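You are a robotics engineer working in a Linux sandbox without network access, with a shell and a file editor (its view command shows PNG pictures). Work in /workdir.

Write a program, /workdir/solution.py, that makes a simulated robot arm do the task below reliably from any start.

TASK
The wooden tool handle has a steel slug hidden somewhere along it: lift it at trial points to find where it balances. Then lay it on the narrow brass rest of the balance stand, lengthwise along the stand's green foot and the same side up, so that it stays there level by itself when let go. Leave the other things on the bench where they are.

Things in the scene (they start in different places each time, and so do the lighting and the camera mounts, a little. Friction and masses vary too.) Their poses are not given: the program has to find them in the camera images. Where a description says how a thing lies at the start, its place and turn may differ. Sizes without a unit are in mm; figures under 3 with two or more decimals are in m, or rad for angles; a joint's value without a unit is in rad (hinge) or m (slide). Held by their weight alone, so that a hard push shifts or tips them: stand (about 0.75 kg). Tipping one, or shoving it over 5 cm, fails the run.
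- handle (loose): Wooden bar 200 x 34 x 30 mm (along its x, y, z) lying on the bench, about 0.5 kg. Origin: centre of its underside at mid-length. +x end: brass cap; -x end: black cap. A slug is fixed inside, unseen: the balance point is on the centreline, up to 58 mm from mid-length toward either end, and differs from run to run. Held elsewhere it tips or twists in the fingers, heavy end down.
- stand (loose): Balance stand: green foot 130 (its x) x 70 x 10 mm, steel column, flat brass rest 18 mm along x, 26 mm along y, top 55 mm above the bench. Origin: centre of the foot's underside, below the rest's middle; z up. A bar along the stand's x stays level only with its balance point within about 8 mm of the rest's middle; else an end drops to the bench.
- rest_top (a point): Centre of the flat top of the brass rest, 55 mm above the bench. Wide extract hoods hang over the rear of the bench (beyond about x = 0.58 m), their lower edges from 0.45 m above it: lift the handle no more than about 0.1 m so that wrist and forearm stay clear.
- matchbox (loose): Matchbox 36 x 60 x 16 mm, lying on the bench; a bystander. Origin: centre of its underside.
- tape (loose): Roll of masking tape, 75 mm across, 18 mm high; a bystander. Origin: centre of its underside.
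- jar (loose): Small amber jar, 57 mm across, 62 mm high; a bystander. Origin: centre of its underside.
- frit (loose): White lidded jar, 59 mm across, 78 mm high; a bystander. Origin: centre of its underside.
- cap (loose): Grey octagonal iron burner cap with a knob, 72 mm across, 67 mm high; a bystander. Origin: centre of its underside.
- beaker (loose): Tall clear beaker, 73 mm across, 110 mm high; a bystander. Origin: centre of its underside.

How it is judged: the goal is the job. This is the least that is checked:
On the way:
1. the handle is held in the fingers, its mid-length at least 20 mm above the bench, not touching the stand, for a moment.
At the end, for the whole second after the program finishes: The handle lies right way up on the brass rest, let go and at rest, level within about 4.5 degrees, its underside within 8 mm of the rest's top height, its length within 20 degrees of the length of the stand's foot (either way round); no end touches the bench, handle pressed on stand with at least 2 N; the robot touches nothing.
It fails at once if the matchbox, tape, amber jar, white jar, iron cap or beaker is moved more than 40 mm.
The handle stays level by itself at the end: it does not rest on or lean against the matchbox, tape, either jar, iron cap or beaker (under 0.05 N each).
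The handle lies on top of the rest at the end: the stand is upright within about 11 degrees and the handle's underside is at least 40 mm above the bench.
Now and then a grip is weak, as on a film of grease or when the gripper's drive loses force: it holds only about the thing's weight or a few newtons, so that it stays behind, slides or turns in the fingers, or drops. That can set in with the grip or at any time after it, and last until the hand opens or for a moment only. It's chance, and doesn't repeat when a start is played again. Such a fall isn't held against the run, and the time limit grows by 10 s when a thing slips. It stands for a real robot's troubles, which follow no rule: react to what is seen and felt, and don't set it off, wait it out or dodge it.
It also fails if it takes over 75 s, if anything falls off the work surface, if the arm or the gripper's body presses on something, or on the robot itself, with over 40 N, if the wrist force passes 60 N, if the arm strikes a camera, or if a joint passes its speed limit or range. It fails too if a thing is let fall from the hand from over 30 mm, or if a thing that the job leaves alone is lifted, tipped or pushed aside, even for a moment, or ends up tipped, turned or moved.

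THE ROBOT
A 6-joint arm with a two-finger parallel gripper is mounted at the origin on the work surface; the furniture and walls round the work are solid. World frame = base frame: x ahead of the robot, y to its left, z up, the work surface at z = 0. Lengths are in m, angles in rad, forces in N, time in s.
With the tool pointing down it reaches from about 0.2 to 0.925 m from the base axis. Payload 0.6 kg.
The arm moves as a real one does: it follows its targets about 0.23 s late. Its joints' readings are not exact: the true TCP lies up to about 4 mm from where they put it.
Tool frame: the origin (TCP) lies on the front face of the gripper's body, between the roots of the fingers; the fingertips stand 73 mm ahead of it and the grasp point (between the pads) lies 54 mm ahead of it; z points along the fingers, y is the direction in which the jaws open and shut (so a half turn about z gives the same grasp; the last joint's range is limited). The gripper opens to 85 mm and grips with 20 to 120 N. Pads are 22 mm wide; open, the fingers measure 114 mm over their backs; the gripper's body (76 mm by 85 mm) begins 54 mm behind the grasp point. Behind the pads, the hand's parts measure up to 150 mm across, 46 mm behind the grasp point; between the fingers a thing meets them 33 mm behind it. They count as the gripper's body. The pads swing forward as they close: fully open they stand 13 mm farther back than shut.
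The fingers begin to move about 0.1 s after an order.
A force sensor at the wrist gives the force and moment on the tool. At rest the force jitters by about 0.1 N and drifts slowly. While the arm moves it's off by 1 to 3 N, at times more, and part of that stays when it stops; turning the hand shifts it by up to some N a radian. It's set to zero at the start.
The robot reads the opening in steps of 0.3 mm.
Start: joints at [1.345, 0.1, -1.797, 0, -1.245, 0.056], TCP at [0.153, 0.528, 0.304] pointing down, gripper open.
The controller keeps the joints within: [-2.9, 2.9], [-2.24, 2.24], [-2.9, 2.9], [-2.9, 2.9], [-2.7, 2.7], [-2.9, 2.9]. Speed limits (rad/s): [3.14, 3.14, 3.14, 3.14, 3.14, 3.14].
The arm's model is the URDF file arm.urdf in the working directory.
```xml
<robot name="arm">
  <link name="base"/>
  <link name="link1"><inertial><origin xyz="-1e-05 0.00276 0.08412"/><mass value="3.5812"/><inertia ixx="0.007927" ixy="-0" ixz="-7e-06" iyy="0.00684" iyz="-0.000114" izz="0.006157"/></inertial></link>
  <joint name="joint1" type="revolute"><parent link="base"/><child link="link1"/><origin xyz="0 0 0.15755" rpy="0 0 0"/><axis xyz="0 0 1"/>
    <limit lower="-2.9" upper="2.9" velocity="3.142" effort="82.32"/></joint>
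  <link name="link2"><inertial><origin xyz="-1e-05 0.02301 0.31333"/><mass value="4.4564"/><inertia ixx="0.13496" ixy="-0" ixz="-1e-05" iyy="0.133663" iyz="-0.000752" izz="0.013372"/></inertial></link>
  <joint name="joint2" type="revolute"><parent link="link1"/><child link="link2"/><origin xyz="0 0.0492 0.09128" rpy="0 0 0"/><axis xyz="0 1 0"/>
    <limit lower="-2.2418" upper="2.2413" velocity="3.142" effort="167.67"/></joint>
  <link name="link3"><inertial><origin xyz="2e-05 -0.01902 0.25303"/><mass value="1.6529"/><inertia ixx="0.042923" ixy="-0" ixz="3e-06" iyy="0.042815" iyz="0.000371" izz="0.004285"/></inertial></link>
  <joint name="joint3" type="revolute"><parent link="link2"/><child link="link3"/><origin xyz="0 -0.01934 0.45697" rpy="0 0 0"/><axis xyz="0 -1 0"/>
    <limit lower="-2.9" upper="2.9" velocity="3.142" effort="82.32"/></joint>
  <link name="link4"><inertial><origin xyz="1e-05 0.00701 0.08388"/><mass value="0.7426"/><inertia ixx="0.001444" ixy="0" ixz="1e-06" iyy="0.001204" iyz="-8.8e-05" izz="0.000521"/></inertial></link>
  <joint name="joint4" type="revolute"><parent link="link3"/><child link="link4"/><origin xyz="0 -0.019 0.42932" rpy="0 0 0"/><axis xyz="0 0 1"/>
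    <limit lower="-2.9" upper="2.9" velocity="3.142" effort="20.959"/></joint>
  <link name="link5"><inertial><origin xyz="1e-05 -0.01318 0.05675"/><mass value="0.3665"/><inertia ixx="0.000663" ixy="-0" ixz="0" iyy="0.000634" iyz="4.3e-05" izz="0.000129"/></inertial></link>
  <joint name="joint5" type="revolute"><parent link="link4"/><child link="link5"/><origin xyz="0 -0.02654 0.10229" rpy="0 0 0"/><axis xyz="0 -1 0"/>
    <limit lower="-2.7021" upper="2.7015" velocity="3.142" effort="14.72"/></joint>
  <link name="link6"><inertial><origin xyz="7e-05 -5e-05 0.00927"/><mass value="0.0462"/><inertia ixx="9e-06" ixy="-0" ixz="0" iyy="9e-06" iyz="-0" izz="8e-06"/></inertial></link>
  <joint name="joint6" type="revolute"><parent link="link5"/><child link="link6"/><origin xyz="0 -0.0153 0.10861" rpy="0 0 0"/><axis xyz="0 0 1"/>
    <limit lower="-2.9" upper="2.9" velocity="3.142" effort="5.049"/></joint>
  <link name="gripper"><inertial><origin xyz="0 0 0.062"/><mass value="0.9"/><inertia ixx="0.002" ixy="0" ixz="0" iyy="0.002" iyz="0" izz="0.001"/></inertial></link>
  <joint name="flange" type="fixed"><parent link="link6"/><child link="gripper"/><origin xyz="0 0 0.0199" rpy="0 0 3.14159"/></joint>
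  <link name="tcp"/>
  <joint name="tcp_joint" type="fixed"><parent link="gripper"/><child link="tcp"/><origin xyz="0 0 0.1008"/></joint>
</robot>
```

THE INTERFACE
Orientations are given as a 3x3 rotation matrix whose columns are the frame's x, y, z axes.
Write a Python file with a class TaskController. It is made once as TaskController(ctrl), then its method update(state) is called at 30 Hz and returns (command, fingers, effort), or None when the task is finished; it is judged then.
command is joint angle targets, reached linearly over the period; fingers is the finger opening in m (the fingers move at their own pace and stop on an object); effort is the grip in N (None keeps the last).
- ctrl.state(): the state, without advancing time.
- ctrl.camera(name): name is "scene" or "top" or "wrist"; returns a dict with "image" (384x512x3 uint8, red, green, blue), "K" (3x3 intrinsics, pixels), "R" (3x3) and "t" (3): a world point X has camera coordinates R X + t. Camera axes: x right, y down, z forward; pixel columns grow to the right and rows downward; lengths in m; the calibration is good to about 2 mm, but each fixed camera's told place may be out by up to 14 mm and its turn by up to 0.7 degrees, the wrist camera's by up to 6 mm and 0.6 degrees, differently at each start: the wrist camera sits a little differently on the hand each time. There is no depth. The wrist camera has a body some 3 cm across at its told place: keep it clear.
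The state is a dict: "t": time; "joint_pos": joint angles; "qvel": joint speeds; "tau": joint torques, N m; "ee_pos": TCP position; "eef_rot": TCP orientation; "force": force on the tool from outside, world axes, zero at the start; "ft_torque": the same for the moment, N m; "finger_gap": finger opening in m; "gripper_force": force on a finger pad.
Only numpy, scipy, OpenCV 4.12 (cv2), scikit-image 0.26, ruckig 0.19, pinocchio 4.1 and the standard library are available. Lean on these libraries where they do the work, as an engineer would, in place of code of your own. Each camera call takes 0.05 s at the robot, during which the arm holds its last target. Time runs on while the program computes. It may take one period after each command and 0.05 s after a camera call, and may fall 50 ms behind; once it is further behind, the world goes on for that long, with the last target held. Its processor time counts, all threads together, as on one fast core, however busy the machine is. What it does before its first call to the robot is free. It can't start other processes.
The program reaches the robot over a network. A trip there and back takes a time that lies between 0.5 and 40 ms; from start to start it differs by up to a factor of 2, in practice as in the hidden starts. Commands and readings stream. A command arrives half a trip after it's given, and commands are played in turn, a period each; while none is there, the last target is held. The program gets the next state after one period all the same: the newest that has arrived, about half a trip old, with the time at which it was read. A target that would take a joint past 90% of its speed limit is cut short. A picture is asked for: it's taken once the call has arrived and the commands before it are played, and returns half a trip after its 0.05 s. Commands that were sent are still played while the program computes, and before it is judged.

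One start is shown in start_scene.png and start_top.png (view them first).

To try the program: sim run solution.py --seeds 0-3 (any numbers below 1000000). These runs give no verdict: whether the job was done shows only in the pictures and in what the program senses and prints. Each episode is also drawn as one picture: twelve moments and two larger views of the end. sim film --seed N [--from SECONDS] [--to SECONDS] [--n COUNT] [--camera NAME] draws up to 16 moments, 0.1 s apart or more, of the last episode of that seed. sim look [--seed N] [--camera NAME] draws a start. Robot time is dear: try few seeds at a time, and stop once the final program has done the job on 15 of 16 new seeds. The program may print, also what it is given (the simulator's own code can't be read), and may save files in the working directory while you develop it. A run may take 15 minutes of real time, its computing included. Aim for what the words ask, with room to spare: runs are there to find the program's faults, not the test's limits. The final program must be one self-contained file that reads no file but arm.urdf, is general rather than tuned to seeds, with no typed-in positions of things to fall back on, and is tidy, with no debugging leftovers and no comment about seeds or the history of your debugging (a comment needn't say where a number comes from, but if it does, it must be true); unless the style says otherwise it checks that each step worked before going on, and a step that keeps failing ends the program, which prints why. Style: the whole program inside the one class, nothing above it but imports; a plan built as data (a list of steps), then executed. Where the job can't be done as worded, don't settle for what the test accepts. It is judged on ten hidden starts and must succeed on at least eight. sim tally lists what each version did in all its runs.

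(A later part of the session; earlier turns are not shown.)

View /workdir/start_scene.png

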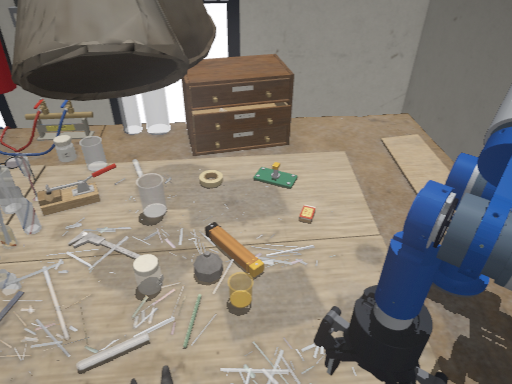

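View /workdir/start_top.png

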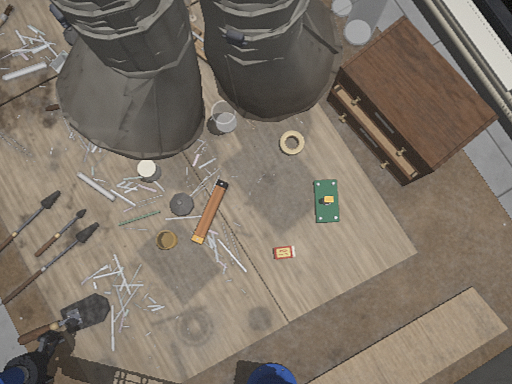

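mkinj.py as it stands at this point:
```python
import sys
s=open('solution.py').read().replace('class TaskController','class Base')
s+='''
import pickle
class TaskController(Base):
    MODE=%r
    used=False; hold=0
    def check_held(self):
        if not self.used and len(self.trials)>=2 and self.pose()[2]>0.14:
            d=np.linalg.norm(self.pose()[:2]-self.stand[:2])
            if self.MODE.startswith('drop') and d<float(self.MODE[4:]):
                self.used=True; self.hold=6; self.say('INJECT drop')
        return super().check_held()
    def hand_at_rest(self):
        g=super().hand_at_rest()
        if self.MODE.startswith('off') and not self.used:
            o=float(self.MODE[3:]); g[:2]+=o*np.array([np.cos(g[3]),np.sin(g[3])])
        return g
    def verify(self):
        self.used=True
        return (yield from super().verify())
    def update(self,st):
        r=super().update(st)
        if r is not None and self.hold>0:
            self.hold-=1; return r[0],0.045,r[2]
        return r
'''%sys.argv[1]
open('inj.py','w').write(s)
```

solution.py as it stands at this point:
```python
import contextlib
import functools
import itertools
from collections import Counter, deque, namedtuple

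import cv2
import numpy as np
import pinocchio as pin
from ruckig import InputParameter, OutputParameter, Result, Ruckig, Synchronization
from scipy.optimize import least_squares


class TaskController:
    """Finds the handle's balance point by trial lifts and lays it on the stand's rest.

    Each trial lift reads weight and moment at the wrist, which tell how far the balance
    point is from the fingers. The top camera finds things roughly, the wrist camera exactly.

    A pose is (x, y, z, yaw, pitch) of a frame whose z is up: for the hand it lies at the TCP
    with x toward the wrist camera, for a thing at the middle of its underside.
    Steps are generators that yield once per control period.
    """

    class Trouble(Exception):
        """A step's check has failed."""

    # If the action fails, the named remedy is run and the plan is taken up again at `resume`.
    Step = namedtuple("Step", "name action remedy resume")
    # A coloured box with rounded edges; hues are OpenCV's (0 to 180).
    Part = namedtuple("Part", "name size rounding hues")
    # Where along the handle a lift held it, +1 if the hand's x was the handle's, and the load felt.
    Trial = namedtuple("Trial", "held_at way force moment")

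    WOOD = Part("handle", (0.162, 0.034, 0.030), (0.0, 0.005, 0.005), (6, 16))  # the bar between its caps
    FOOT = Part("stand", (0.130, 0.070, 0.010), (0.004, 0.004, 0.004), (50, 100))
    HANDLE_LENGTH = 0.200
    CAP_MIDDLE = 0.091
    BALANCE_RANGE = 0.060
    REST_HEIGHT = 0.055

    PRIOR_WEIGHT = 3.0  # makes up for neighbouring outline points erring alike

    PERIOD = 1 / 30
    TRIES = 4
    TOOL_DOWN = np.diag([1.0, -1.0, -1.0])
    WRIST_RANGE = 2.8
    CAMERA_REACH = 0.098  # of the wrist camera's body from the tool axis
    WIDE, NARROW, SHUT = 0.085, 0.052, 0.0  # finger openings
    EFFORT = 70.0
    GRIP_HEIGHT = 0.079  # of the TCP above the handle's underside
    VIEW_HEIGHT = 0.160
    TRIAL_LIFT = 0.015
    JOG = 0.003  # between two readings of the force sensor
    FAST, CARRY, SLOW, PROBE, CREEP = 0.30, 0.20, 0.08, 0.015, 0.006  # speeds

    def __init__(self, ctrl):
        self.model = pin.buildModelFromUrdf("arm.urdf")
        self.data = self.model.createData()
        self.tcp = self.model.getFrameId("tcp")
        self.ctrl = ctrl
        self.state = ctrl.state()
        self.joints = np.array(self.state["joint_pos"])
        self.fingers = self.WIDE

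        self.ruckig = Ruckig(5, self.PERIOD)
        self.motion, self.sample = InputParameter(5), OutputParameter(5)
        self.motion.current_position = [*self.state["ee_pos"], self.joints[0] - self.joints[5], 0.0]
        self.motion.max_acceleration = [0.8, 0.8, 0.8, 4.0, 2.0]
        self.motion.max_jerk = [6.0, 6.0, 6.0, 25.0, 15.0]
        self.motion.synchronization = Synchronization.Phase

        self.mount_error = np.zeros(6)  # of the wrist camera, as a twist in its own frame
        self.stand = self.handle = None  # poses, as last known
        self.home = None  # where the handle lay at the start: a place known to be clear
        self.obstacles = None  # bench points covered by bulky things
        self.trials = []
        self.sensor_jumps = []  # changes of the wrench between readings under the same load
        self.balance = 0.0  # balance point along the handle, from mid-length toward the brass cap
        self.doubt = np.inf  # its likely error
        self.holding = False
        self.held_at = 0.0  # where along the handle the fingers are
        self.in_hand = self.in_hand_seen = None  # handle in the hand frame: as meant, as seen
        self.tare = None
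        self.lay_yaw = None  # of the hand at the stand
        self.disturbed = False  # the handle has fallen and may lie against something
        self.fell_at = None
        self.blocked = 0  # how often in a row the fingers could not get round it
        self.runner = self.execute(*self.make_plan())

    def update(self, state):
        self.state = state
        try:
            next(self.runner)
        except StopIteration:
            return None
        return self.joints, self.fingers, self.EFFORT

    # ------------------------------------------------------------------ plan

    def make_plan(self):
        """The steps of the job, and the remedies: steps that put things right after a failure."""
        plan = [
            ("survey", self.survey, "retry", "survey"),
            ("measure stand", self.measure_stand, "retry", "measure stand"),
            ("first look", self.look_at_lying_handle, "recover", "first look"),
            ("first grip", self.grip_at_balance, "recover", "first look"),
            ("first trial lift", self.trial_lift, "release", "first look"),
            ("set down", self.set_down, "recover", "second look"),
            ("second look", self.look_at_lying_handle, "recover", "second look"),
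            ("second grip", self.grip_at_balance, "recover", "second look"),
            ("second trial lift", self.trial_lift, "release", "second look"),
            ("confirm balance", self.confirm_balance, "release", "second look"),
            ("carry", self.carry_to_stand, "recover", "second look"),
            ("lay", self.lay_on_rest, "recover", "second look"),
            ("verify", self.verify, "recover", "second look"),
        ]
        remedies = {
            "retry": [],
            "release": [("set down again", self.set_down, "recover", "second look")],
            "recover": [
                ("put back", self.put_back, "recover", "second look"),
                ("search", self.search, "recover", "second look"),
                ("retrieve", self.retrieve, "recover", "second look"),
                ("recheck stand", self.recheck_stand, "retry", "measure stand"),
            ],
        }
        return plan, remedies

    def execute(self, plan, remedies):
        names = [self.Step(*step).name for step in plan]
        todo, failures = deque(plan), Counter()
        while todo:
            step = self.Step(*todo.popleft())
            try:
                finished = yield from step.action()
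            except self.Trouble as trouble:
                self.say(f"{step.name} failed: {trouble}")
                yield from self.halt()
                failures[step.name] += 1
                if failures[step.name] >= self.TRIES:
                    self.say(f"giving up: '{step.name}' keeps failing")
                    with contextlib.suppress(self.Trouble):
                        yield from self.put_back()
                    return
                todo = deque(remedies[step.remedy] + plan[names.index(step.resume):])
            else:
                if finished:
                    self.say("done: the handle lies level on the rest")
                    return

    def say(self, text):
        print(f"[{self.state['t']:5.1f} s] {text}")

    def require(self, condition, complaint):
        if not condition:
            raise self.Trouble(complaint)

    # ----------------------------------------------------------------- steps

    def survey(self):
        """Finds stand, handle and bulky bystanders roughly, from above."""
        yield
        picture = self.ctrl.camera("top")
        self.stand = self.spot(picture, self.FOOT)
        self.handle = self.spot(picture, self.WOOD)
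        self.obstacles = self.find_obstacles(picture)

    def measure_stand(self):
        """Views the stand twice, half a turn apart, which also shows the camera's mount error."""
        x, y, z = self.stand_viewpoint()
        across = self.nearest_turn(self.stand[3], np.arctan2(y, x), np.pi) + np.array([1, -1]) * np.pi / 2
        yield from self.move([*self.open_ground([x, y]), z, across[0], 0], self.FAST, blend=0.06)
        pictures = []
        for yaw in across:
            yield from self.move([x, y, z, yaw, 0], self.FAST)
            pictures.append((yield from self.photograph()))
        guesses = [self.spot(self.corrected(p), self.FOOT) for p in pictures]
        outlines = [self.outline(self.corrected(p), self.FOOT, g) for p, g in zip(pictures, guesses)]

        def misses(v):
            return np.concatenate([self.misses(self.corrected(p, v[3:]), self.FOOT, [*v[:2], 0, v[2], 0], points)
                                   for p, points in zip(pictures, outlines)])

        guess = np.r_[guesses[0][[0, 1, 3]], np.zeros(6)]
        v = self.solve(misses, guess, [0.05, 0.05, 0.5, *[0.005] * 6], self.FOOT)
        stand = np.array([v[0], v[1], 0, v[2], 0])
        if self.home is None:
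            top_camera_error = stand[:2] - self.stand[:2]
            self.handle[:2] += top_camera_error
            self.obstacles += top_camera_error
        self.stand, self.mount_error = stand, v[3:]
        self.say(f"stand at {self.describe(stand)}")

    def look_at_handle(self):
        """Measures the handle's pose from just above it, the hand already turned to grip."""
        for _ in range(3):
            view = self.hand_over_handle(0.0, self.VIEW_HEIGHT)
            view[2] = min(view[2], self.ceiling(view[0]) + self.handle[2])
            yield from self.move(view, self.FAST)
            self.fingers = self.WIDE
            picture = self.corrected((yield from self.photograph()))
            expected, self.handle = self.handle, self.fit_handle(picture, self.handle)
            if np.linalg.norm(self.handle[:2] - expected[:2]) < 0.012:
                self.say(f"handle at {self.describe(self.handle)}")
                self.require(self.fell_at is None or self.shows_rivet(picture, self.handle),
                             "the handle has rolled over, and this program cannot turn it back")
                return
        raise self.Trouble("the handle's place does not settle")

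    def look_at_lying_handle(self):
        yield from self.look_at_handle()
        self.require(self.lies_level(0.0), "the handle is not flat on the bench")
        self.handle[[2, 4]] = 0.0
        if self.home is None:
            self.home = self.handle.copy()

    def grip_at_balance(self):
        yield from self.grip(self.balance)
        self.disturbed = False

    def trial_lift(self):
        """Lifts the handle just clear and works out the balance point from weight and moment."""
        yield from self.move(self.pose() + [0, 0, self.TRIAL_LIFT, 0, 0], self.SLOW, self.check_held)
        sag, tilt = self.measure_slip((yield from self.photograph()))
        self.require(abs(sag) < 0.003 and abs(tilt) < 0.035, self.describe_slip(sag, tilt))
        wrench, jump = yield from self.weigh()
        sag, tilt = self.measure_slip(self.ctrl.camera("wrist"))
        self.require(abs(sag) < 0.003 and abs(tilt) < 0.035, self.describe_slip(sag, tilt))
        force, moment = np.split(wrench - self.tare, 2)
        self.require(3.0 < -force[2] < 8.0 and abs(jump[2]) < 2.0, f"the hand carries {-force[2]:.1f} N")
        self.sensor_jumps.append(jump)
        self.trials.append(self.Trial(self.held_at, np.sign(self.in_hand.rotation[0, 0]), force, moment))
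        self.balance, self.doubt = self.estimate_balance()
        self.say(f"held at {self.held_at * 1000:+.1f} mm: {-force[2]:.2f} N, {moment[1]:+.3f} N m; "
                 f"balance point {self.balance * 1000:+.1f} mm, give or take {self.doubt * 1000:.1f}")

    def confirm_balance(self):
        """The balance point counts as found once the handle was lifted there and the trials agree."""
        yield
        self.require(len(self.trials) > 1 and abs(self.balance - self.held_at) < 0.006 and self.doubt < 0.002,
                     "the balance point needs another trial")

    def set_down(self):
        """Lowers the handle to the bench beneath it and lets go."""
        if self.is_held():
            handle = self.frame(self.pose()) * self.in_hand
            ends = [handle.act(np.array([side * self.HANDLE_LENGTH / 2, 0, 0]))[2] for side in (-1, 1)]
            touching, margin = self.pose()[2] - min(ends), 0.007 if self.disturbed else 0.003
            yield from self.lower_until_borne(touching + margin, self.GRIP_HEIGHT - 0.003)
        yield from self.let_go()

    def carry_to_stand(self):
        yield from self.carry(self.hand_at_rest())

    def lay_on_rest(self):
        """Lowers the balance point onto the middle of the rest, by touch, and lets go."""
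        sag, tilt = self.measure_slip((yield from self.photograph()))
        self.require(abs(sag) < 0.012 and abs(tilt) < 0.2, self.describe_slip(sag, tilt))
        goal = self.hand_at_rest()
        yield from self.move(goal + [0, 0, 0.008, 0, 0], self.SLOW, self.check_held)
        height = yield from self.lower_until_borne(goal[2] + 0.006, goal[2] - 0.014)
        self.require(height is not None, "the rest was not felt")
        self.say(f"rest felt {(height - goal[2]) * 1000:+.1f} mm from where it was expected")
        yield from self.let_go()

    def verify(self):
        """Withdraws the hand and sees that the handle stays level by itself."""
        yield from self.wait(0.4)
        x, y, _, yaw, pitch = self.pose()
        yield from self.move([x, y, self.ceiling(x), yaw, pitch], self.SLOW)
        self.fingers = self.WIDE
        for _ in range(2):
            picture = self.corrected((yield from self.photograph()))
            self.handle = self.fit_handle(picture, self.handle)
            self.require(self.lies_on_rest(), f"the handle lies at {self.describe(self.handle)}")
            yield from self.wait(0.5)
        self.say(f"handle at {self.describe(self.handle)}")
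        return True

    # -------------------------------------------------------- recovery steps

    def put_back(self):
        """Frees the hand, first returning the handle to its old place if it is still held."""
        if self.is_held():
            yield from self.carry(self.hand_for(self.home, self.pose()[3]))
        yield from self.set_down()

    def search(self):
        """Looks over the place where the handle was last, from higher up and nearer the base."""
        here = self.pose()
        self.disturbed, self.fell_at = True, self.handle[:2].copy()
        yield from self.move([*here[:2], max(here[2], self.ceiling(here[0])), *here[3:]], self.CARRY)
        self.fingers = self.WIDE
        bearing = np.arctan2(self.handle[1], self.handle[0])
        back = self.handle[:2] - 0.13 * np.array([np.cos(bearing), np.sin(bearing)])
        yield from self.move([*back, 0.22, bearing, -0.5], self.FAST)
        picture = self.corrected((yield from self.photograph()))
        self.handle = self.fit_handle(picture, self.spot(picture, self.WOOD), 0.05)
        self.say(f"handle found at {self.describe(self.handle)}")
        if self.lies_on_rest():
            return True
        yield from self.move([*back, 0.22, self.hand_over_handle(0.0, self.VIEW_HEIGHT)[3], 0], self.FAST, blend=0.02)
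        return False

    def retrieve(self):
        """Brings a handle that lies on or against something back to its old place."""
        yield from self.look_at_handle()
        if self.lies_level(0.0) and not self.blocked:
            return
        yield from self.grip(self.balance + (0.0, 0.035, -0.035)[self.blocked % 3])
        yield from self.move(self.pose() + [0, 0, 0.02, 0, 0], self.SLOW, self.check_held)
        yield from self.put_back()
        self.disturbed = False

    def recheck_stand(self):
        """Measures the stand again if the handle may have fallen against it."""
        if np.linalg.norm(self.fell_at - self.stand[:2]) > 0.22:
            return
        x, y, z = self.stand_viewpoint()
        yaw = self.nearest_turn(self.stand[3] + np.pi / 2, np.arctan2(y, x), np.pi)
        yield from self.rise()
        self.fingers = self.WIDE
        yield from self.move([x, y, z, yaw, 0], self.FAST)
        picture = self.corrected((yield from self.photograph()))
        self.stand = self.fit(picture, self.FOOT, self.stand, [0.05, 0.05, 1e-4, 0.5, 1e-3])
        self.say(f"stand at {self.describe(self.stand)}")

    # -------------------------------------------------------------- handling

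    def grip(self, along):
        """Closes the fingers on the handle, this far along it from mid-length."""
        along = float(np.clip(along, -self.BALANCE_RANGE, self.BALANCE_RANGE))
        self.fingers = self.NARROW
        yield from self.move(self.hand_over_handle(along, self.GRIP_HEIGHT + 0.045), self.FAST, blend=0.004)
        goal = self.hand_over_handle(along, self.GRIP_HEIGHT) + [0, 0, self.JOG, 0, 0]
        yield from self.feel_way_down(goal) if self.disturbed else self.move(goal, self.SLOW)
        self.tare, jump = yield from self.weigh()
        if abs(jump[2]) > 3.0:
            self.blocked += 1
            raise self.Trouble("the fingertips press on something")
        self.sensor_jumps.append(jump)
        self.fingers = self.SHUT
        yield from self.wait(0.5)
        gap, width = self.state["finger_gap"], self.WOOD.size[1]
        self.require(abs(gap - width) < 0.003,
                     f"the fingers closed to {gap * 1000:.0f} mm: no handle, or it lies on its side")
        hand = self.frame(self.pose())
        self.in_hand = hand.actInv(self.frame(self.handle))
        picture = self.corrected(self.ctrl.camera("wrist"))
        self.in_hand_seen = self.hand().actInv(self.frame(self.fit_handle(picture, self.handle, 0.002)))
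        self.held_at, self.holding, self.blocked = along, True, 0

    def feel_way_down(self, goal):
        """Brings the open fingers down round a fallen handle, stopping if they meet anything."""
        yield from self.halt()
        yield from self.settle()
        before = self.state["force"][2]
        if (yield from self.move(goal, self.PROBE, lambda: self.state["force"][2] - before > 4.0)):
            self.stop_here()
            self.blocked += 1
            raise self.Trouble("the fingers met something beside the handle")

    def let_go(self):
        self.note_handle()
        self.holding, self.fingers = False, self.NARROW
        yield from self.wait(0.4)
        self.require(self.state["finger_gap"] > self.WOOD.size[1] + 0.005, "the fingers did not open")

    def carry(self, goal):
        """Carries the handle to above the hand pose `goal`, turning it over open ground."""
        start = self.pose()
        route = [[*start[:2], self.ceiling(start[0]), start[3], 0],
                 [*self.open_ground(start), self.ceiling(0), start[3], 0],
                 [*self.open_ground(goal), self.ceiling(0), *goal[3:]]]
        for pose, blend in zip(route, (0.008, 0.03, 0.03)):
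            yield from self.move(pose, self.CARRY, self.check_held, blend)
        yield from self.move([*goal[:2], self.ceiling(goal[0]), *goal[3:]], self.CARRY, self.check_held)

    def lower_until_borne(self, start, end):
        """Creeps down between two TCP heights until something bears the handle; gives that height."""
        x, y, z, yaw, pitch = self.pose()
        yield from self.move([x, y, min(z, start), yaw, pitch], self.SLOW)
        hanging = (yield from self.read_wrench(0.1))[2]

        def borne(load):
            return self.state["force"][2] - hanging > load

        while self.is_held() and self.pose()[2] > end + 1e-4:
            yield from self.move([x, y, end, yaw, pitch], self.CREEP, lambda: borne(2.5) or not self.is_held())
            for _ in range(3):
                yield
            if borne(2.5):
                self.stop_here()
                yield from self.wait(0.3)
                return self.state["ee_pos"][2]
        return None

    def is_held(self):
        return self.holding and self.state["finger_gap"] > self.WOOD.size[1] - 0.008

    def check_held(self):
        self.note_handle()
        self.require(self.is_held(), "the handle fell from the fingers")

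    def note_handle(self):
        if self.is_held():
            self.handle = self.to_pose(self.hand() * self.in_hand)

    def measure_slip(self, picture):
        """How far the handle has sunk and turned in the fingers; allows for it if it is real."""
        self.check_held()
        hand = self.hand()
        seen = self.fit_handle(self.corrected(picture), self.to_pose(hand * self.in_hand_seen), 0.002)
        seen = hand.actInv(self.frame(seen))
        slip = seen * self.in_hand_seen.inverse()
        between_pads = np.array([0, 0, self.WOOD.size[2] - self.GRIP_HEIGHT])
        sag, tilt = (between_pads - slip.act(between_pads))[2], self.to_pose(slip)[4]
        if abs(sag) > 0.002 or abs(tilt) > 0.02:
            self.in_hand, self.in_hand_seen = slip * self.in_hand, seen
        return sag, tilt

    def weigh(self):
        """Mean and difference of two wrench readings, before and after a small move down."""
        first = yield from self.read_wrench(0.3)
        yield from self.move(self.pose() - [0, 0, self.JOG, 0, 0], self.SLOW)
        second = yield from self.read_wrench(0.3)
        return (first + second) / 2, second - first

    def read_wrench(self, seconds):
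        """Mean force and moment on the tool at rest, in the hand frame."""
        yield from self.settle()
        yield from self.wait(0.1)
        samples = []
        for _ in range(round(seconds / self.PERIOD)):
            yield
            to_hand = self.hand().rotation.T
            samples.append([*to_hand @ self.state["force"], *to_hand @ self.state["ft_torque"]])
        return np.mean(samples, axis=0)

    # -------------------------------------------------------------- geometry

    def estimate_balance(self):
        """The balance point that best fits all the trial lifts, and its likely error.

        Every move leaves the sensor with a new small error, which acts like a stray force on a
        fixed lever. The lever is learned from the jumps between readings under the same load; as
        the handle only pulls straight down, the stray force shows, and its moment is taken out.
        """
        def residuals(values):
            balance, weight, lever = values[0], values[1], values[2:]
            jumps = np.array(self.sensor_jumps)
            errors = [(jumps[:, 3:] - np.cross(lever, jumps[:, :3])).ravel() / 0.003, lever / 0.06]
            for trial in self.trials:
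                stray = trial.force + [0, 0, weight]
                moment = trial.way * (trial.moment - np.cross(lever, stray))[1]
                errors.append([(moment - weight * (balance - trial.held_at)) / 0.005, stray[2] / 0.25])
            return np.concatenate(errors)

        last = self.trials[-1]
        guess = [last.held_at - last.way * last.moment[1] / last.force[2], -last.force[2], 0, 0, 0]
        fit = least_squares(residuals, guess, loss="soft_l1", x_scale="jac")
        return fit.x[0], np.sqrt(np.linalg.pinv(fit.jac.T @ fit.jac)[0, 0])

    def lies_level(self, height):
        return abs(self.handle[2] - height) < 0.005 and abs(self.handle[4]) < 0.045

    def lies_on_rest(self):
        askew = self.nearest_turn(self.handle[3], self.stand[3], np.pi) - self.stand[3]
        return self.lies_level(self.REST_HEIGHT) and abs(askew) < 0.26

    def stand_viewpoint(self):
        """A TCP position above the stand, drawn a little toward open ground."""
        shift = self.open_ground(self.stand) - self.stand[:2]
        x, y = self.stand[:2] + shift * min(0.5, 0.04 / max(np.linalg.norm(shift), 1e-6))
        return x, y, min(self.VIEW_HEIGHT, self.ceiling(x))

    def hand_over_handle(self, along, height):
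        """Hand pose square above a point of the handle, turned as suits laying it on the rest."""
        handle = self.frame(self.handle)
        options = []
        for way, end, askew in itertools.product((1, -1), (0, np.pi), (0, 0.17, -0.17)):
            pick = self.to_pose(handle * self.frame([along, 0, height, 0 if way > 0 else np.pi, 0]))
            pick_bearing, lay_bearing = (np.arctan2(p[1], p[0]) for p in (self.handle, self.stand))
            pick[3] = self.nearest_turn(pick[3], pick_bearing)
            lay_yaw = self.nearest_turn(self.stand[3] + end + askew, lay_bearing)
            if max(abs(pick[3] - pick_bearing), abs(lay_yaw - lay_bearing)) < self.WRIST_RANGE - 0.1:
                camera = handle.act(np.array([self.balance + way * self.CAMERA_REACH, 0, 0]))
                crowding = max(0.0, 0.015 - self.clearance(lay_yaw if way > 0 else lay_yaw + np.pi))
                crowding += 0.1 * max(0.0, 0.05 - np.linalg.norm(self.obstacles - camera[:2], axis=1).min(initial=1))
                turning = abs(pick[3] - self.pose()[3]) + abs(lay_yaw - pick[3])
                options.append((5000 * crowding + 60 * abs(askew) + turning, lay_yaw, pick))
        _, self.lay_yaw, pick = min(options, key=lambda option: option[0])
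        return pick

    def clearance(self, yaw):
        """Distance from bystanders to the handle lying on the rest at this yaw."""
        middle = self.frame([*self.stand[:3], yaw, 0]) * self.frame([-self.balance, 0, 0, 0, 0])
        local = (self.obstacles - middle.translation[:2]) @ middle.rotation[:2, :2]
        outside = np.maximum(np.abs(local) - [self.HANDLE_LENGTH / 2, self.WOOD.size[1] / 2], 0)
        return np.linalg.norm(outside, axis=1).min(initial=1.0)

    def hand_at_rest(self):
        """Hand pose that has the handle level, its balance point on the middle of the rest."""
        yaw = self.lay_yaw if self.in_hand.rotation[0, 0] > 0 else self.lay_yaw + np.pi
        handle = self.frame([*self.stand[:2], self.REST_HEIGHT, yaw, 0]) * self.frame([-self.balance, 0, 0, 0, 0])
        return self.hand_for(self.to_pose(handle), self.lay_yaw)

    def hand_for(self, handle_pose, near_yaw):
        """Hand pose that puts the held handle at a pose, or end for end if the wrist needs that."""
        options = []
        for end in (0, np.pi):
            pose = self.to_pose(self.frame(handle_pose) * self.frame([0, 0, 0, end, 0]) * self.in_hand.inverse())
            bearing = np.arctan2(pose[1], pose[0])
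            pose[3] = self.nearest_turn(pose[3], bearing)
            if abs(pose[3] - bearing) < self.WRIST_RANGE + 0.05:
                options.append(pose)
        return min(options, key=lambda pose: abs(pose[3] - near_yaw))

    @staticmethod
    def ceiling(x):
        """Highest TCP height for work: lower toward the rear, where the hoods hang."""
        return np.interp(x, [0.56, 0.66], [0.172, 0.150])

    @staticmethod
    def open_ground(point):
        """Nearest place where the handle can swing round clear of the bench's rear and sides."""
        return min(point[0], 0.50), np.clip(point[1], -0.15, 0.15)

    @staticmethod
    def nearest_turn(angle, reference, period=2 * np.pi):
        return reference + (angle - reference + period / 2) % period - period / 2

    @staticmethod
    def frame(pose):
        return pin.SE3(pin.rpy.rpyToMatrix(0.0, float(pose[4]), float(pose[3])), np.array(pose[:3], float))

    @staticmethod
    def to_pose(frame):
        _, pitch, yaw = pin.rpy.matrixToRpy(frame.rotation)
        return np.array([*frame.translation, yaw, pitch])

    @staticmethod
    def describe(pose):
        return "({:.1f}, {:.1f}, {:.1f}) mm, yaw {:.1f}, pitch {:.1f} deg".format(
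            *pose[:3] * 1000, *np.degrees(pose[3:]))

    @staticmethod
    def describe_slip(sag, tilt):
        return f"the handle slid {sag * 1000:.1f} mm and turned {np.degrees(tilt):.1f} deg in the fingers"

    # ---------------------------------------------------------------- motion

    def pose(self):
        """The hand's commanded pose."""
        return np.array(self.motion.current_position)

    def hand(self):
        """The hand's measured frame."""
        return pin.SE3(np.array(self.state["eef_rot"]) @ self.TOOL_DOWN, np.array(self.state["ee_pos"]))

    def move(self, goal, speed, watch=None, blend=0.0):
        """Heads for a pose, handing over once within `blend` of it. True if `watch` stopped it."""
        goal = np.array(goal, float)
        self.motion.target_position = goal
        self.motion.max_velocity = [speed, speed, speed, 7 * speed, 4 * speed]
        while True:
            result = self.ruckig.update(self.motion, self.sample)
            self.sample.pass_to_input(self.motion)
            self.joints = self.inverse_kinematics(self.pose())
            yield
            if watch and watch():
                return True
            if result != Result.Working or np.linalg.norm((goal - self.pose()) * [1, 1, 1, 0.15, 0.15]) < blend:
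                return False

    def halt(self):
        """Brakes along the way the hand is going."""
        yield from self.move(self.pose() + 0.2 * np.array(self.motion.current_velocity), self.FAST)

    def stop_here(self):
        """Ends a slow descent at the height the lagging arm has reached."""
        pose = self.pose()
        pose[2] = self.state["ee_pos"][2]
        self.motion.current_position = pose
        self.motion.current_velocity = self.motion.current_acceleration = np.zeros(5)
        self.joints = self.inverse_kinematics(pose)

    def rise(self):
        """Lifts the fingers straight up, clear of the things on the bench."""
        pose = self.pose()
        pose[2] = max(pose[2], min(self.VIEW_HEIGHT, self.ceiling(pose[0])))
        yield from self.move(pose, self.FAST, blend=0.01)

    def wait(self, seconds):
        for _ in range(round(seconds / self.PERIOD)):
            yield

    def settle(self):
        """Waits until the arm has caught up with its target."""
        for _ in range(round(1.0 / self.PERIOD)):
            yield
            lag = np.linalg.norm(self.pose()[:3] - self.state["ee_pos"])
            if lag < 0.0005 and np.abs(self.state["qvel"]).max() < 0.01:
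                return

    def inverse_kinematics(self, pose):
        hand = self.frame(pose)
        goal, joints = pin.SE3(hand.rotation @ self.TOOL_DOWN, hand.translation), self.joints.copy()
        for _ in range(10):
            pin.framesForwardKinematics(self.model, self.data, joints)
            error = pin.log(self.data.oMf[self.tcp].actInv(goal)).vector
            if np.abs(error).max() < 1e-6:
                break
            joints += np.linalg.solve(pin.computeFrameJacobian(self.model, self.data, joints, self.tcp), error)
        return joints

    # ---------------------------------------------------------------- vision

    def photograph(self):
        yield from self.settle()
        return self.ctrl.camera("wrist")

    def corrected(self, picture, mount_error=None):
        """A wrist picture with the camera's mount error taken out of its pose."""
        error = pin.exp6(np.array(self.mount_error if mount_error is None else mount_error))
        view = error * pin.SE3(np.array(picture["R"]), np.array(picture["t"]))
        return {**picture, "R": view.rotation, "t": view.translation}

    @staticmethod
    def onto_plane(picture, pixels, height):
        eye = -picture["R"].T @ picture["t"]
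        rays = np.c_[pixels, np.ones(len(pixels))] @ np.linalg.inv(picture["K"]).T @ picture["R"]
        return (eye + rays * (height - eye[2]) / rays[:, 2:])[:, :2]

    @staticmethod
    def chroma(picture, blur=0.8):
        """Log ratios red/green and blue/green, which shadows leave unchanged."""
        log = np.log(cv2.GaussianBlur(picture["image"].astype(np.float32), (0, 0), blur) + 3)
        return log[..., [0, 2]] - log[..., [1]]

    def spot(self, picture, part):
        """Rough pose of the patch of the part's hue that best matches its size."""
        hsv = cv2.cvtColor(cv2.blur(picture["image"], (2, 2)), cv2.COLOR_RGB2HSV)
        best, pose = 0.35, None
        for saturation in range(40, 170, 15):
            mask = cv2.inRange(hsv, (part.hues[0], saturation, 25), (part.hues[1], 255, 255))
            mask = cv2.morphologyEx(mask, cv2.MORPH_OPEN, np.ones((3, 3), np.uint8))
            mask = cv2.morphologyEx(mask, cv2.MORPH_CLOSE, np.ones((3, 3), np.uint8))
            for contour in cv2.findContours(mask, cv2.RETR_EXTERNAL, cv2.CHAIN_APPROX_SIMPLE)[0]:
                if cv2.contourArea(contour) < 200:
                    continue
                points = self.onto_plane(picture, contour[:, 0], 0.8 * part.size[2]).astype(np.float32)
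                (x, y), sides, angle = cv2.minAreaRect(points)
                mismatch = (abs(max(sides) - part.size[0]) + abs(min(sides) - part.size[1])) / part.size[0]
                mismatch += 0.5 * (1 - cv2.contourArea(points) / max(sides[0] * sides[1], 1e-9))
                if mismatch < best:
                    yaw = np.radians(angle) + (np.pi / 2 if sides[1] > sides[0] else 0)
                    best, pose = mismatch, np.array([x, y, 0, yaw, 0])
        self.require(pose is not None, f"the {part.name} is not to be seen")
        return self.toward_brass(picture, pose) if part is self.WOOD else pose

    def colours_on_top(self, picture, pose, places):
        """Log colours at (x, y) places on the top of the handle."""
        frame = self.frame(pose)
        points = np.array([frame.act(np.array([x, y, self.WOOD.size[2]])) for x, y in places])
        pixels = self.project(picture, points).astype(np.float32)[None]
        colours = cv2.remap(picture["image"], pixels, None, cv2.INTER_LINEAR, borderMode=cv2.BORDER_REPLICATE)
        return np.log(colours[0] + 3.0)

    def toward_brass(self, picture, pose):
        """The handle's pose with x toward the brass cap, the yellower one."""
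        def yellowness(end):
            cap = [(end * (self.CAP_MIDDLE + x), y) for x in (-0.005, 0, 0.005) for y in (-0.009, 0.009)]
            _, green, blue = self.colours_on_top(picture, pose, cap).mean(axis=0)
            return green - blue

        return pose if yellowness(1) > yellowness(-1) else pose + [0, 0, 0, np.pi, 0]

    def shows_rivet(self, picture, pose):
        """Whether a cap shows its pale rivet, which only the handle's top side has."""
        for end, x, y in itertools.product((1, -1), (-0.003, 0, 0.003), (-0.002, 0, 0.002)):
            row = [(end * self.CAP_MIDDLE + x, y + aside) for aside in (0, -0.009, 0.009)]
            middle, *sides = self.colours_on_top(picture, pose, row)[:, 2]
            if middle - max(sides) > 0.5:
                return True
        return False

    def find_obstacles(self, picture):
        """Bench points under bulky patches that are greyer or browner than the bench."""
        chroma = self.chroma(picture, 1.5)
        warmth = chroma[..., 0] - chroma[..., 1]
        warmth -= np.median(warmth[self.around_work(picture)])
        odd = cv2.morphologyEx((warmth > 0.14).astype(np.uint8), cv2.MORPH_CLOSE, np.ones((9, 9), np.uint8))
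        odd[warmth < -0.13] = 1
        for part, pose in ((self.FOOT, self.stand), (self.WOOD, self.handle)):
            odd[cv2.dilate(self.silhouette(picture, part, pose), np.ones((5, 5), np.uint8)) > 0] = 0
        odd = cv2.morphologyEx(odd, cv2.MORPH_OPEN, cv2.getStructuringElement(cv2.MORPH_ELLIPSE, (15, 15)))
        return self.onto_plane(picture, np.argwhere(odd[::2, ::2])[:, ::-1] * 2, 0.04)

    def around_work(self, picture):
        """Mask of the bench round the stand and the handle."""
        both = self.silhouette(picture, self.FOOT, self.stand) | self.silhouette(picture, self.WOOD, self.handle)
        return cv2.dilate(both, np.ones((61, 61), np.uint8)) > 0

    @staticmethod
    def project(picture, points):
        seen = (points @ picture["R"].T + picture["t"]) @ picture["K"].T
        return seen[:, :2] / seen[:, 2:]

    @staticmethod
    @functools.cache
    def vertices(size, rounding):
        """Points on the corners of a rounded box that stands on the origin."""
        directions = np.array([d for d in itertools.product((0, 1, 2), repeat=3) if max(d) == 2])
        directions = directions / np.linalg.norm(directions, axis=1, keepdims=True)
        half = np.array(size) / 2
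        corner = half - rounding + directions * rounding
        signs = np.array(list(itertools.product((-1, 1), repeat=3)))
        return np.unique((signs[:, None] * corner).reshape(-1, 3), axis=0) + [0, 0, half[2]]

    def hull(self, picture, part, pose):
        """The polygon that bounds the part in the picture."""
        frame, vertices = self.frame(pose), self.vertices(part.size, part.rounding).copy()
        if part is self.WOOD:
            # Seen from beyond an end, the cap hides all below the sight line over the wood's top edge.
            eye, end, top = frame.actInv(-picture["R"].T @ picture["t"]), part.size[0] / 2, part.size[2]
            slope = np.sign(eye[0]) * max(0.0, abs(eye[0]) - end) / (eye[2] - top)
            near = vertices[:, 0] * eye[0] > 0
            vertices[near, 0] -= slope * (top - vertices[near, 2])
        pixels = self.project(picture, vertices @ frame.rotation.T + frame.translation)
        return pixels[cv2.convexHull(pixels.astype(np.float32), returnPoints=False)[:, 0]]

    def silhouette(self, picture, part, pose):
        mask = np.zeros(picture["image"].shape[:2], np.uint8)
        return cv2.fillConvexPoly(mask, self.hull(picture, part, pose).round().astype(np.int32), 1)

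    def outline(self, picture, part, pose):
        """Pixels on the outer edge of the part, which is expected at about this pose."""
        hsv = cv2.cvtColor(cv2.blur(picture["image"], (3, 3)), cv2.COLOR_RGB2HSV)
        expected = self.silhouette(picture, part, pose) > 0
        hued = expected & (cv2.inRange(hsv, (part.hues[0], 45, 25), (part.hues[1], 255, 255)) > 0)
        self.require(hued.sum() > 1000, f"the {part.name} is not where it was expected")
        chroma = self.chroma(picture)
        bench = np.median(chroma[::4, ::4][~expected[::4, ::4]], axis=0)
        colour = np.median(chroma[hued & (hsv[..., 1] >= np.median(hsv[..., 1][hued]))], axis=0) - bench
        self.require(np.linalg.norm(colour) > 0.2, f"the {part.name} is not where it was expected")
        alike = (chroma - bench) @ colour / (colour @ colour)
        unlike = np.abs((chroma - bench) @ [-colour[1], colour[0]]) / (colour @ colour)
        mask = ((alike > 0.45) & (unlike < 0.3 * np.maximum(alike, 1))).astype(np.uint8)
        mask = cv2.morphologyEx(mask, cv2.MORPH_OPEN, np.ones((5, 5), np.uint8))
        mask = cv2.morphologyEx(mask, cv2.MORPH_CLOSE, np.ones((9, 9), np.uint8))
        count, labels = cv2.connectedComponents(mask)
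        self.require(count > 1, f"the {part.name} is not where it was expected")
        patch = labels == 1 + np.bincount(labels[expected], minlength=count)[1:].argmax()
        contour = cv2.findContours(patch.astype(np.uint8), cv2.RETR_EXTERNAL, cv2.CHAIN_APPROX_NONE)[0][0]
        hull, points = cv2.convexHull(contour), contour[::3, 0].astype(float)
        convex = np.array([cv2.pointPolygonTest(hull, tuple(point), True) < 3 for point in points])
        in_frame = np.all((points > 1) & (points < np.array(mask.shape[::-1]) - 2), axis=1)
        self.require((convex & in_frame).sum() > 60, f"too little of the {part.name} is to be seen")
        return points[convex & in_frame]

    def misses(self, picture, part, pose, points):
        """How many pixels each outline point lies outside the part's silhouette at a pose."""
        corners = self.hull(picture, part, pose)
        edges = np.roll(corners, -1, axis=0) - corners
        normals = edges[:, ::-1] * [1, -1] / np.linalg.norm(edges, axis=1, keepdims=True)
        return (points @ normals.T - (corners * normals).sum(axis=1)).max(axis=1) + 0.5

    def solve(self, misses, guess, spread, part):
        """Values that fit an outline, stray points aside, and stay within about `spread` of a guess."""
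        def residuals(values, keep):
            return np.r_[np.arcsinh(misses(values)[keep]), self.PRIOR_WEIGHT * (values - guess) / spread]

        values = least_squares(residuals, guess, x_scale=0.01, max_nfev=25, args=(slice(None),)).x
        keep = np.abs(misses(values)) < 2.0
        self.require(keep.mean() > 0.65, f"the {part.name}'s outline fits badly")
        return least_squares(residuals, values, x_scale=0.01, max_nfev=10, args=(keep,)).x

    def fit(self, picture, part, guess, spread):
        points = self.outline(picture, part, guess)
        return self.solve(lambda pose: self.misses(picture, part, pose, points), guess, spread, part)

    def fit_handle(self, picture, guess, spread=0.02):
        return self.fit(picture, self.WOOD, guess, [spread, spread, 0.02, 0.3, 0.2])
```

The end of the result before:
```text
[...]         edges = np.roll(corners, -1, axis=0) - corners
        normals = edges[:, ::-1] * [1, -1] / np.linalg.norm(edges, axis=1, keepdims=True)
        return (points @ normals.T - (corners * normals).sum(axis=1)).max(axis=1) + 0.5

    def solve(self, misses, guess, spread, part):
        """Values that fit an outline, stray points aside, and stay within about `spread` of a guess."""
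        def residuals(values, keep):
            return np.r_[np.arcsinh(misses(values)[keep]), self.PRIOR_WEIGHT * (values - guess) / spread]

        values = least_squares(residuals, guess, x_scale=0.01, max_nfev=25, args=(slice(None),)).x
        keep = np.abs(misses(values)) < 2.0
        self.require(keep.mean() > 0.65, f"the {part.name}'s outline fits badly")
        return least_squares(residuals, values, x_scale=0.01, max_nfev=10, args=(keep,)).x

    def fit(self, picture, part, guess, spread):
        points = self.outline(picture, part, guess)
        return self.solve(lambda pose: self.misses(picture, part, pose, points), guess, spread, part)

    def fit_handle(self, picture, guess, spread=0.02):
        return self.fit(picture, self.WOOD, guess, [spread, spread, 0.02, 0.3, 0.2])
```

```bash
cd /workdir; python3 - <<'E'
s=open('solution.py').read()
def rep(a,b):
    global s
    assert s.count(a)==1,(s.count(a),a)
    s=s.replace(a,b)
def between(a,b): return s[s.index(a):s.index(b)]
rep("the wrist camera exactly","the wrist camera closely")
rep("    WRIST_RANGE = 2.8\n","    WRIST_RANGE = 2.8  # how far the last joint may turn either way\n    ARM_OFFSET = 0.031  # of the tool from the plane of the arm\n")
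rep("            self.obstacles += top_camera_error\n","            self.obstacles += top_camera_error\n            self.home = self.handle.copy()\n")
rep("""        if self.home is None:
            self.home = self.handle.copy()

""","\n")
rep(between("        for _ in range(3):\n            view =","                self.say(f\"handle at {self.describe(self.handle)}\")\n                self.require(self.fell_at"),'''        view = self.handle_viewpoint()
        for _ in range(3):
            if abs(view[3] - self.pose()[3]) > 0.05:
                yield from self.rise()
            yield from self.move(view, self.FAST)
            self.fingers = self.WIDE
            picture = self.corrected((yield from self.photograph()))
            self.handle = self.fit_handle(picture, self.handle)
            view = self.handle_viewpoint()
            if np.linalg.norm(view[:2] - self.pose()[:2]) < 0.02 and abs(view[3] - self.pose()[3]) < 0.2:
''')
rep('''    def hand_over_handle(self''','''    def handle_viewpoint(self):
        view = self.hand_over_handle(0.0, self.VIEW_HEIGHT)
        view[2] = min(view[2], self.ceiling(view[0]) + min(self.handle[2], 0.03))
        return view

    def hand_over_handle(self''')
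rep("self.hand_over_handle(0.0, self.VIEW_HEIGHT)[3], 0]","self.handle_viewpoint()[3], 0]")
rep(between("            pick_bearing, lay_bearing","                camera = handle.act"),'''            neutral = [self.neutral_yaw(handle.act(np.array([x, 0.0, 0.0]))) for x in (0, self.balance)]
            pick[3] = self.nearest_turn(pick[3], neutral[0])
            lay_yaw = self.nearest_turn(self.stand[3] + end + askew, self.neutral_yaw(self.stand))
            wrist_turns = [*(pick[3] - neutral), lay_yaw - self.neutral_yaw(self.stand)]
            if np.abs(wrist_turns).max() < self.WRIST_RANGE - 0.1:
''')
rep('''            bearing = np.arctan2(pose[1], pose[0])
            pose[3] = self.nearest_turn(pose[3], bearing)
            if abs(pose[3] - bearing) < self.WRIST_RANGE + 0.05:
''','''            pose[3] = self.nearest_turn(pose[3], self.neutral_yaw(pose))
            if abs(pose[3] - self.neutral_yaw(pose)) < self.WRIST_RANGE:
''')
rep('''    @staticmethod
    def ceiling(x):''','''    def neutral_yaw(self, point):
        """The hand's yaw above a point when the last joint is in the middle of its range."""
        return np.arctan2(point[1], point[0]) + np.arcsin(self.ARM_OFFSET / np.hypot(*point[:2]))

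    @staticmethod
    def ceiling(x):''')
rep("        goal = np.array(goal, float)\n        self.motion.target","        goal = np.array(goal, float)\n        goal[3] = np.clip(goal[3], *(self.neutral_yaw(goal) + np.array([-1, 1]) * self.WRIST_RANGE))\n        self.motion.target")
rep("7 * speed","6 * speed")
rep("abs(self.handle[2] - height) < 0.005 and abs(self.handle[4]) < 0.045","abs(self.handle[2] - height) < 0.006 and abs(self.handle[4]) < 0.055")
rep('''        self.require(abs(sag) < 0.012 and abs(tilt) < 0.2, self.describe_slip(sag, tilt))
''','''        self.require(abs(tilt) < 0.2, self.describe_slip(sag, tilt))
''')
rep(between("        height = yield from self.lower_until_borne(goal","    def verify"),'''        if not (yield from self.lower_until_borne(goal[2] + 0.006, goal[2] - 0.014)):
            self.measure_slip((yield from self.photograph()))
            self.note_handle()
            self.require(self.lies_on_rest(), "the rest was not felt")
        yield from self.let_go()

''')
rep('"""Creeps down between two TCP heights until something bears the handle; gives that height."""','"""Creeps down between two TCP heights. True as soon as something bears the handle."""')
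rep('''                return self.state["ee_pos"][2]
        return None''','''                return True
        return False''')
rep("        yield from self.feel_way_down(goal) if self.disturbed else self.move(goal, self.SLOW)\n","        yield from (self.feel_way_down(goal) if self.disturbed else self.move(goal, self.SLOW))\n")
rep('''        if self.lies_level(0.0) and not self.blocked:
            return
''','''        if self.lies_on_rest():
            return True
        if self.lies_level(0.0) and not self.blocked:
            return False
''')
rep('''        yield from self.put_back()
        self.disturbed = False
''','''        yield from self.put_back()
        self.disturbed = False
        return False
''')
rep("        self.fell_at = None\n","        self.fell_at = None  # where the handle was last lost\n")
rep("    Steps are generators that yield once per control period.\n","    Steps are generators that yield once per control period, raise Trouble when a check fails,\n    and return True when they see that the job is done.\n")
rep("            self.in_hand, self.in_hand_seen = slip * self.in_hand, seen\n","            self.say(f\"allowing for a slip: {self.describe_slip(sag, tilt)}\")\n            self.in_hand, self.in_hand_seen = slip * self.in_hand, seen\n")
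open('solution.py','w').write(s)

s=s.replace('class TaskController','class Base')
s+='''
class TaskController(Base):
    qmax=0
    def clearance(self,yaw):
        if not self.trials: return 1.0
        if not hasattr(self,'bad'): self.bad=self.lay_yaw+(0 if self.trials[0].way>0 else np.pi)
        return 0.0 if np.cos(yaw-self.bad)>0 else 1.0
    def carry_to_stand(self):
        # push one end on the bench so that the handle turns in the fingers unknown to the program
        if not hasattr(self,'did'):
            self.did=True; p=self.pose(); self.EFFORT=20.0; yield from self.wait(.3)
            yield from self.move([*p[:2],self.GRIP_HEIGHT+.002,p[3],0],.05)
            yield from self.move([*p[:2],self.GRIP_HEIGHT+.002,p[3],0.1],.02); yield from self.wait(.5)
            self.EFFORT=70.0; yield from self.wait(.3); yield from self.move([*p[:2],.11,p[3],0.1],.05)
        yield from super().carry_to_stand()
        self.say(f'max q6 {self.qmax:.2f}')
    def update(self,st):
        self.qmax=max(self.qmax,abs(st['joint_pos'][5])); return super().update(st)
'''
open('inj.py','w').write(s)
E
sim run inj.py --seeds 9; sim run solution.py --seeds 43;  sim run solution.py --seeds 110
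```

```text
seed 9: ran (54.44 s)
  peaks (forces smoothed over 0.04 s; joint_speed as a share of its limit): {'wrist_N': 6.99, 'joint_speed': 0.54}
  printed:
    [  6.6 s] stand at (560.2, -178.1, 0.0) mm, yaw 19.2, pitch 0.0 deg
    [  8.5 s] handle at (425.3, 36.7, -1.5) mm, yaw 322.1, pitch 0.6 deg
    [ 14.6 s] held at +0.0 mm: 5.34 N, -0.044 N m; balance point -8.6 mm, give or take 1.0
    [ 18.4 s] handle at (425.4, 36.6, -1.5) mm, yaw -37.9, pitch 0.3 deg
    [ 24.6 s] held at -8.6 mm: 5.08 N, +0.004 N m; balance point -8.4 mm, give or take 0.8
    [ 28.4 s] carry failed: the handle fell from the fingers
    [ 31.4 s] handle found at (419.7, 34.0, -2.3) mm, yaw 322.0, pitch -4.3 deg
    [ 33.9 s] handle at (416.9, 33.7, -1.4) mm, yaw 322.5, pitch 0.6 deg
    [ 34.9 s] handle at (416.9, 33.5, -1.5) mm, yaw 322.6, pitch 0.5 deg
    [ 43.2 s] held at -8.4 mm: 5.21 N, -0.000 N m; balance point -8.4 mm, give or take 0.6
    [ 46.5 s] max q6 2.56
    [ 53.1 s] handle at (552.5, -180.9, 53.1) mm, yaw -160.9, pitch 0.1 deg
    [ 53.1 s] done: the handle lies level on the rest
seed 9 drawn, picture: /workdir/pics/film_17_9.png
1 run
seed 43: ran (42.5 s)
  peaks (forces smoothed over 0.04 s; joint_speed as a share of its limit): {'wrist_N': 6.7, 'joint_speed': 0.54}
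  printed:
    [  5.9 s] stand at (487.3, 26.8, 0.0) mm, yaw 168.9, pitch 0.0 deg
    [  8.1 s] handle at (472.3, -267.0, -0.9) mm, yaw 302.9, pitch 0.2 deg
    [ 12.7 s] allowing for a slip: the handle slid 13.7 mm and turned 0.6 deg in the fingers
    [ 12.7 s] first trial lift failed: the handle slid 13.7 mm and turned 0.6 deg in the fingers
    [ 15.6 s] handle at (472.2, -266.7, -1.5) mm, yaw -57.2, pitch 0.6 deg
    [ 21.8 s] held at +0.0 mm: 6.01 N, -0.057 N m; balance point -8.8 mm, give or take 1.4
    [ 25.6 s] handle at (472.3, -266.8, -1.5) mm, yaw -57.3, pitch 0.4 deg
    [ 31.9 s] held at -8.8 mm: 5.67 N, +0.021 N m; balance point -7.9 mm, give or take 1.4
    [ 41.2 s] handle at (495.7, 25.3, 53.7) mm, yaw -11.1, pitch -0.3 deg
    [ 41.2 s] done: the handle lies level on the rest
seed 43 drawn, picture: /workdir/pics/film_18_43.png
1 run
seed 110: ran (35.37 s)
  peaks (forces smoothed over 0.04 s; joint_speed as a share of its limit): {'wrist_N': 6.13, 'joint_speed': 0.54}
  printed:
    [  6.5 s] stand at (484.6, -172.8, 0.0) mm, yaw 9.4, pitch 0.0 deg
    [  8.7 s] handle at (452.0, 112.9, -1.2) mm, yaw 136.7, pitch -0.0 deg
    [ 14.8 s] held at +0.0 mm: 5.10 N, +0.023 N m; balance point -4.6 mm, give or take 1.0
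    [ 18.7 s] handle at (452.0, 113.1, -1.3) mm, yaw 136.8, pitch -0.0 deg
    [ 24.8 s] held at -4.6 mm: 4.89 N, -0.004 N m; balance point -4.7 mm, give or take 1.0
    [ 34.1 s] handle at (480.5, -173.7, 53.7) mm, yaw -170.6, pitch 0.7 deg
    [ 34.1 s] done: the handle lies level on the rest
seed 110 drawn, picture: /workdir/pics/film_19_110.png
1 run
```

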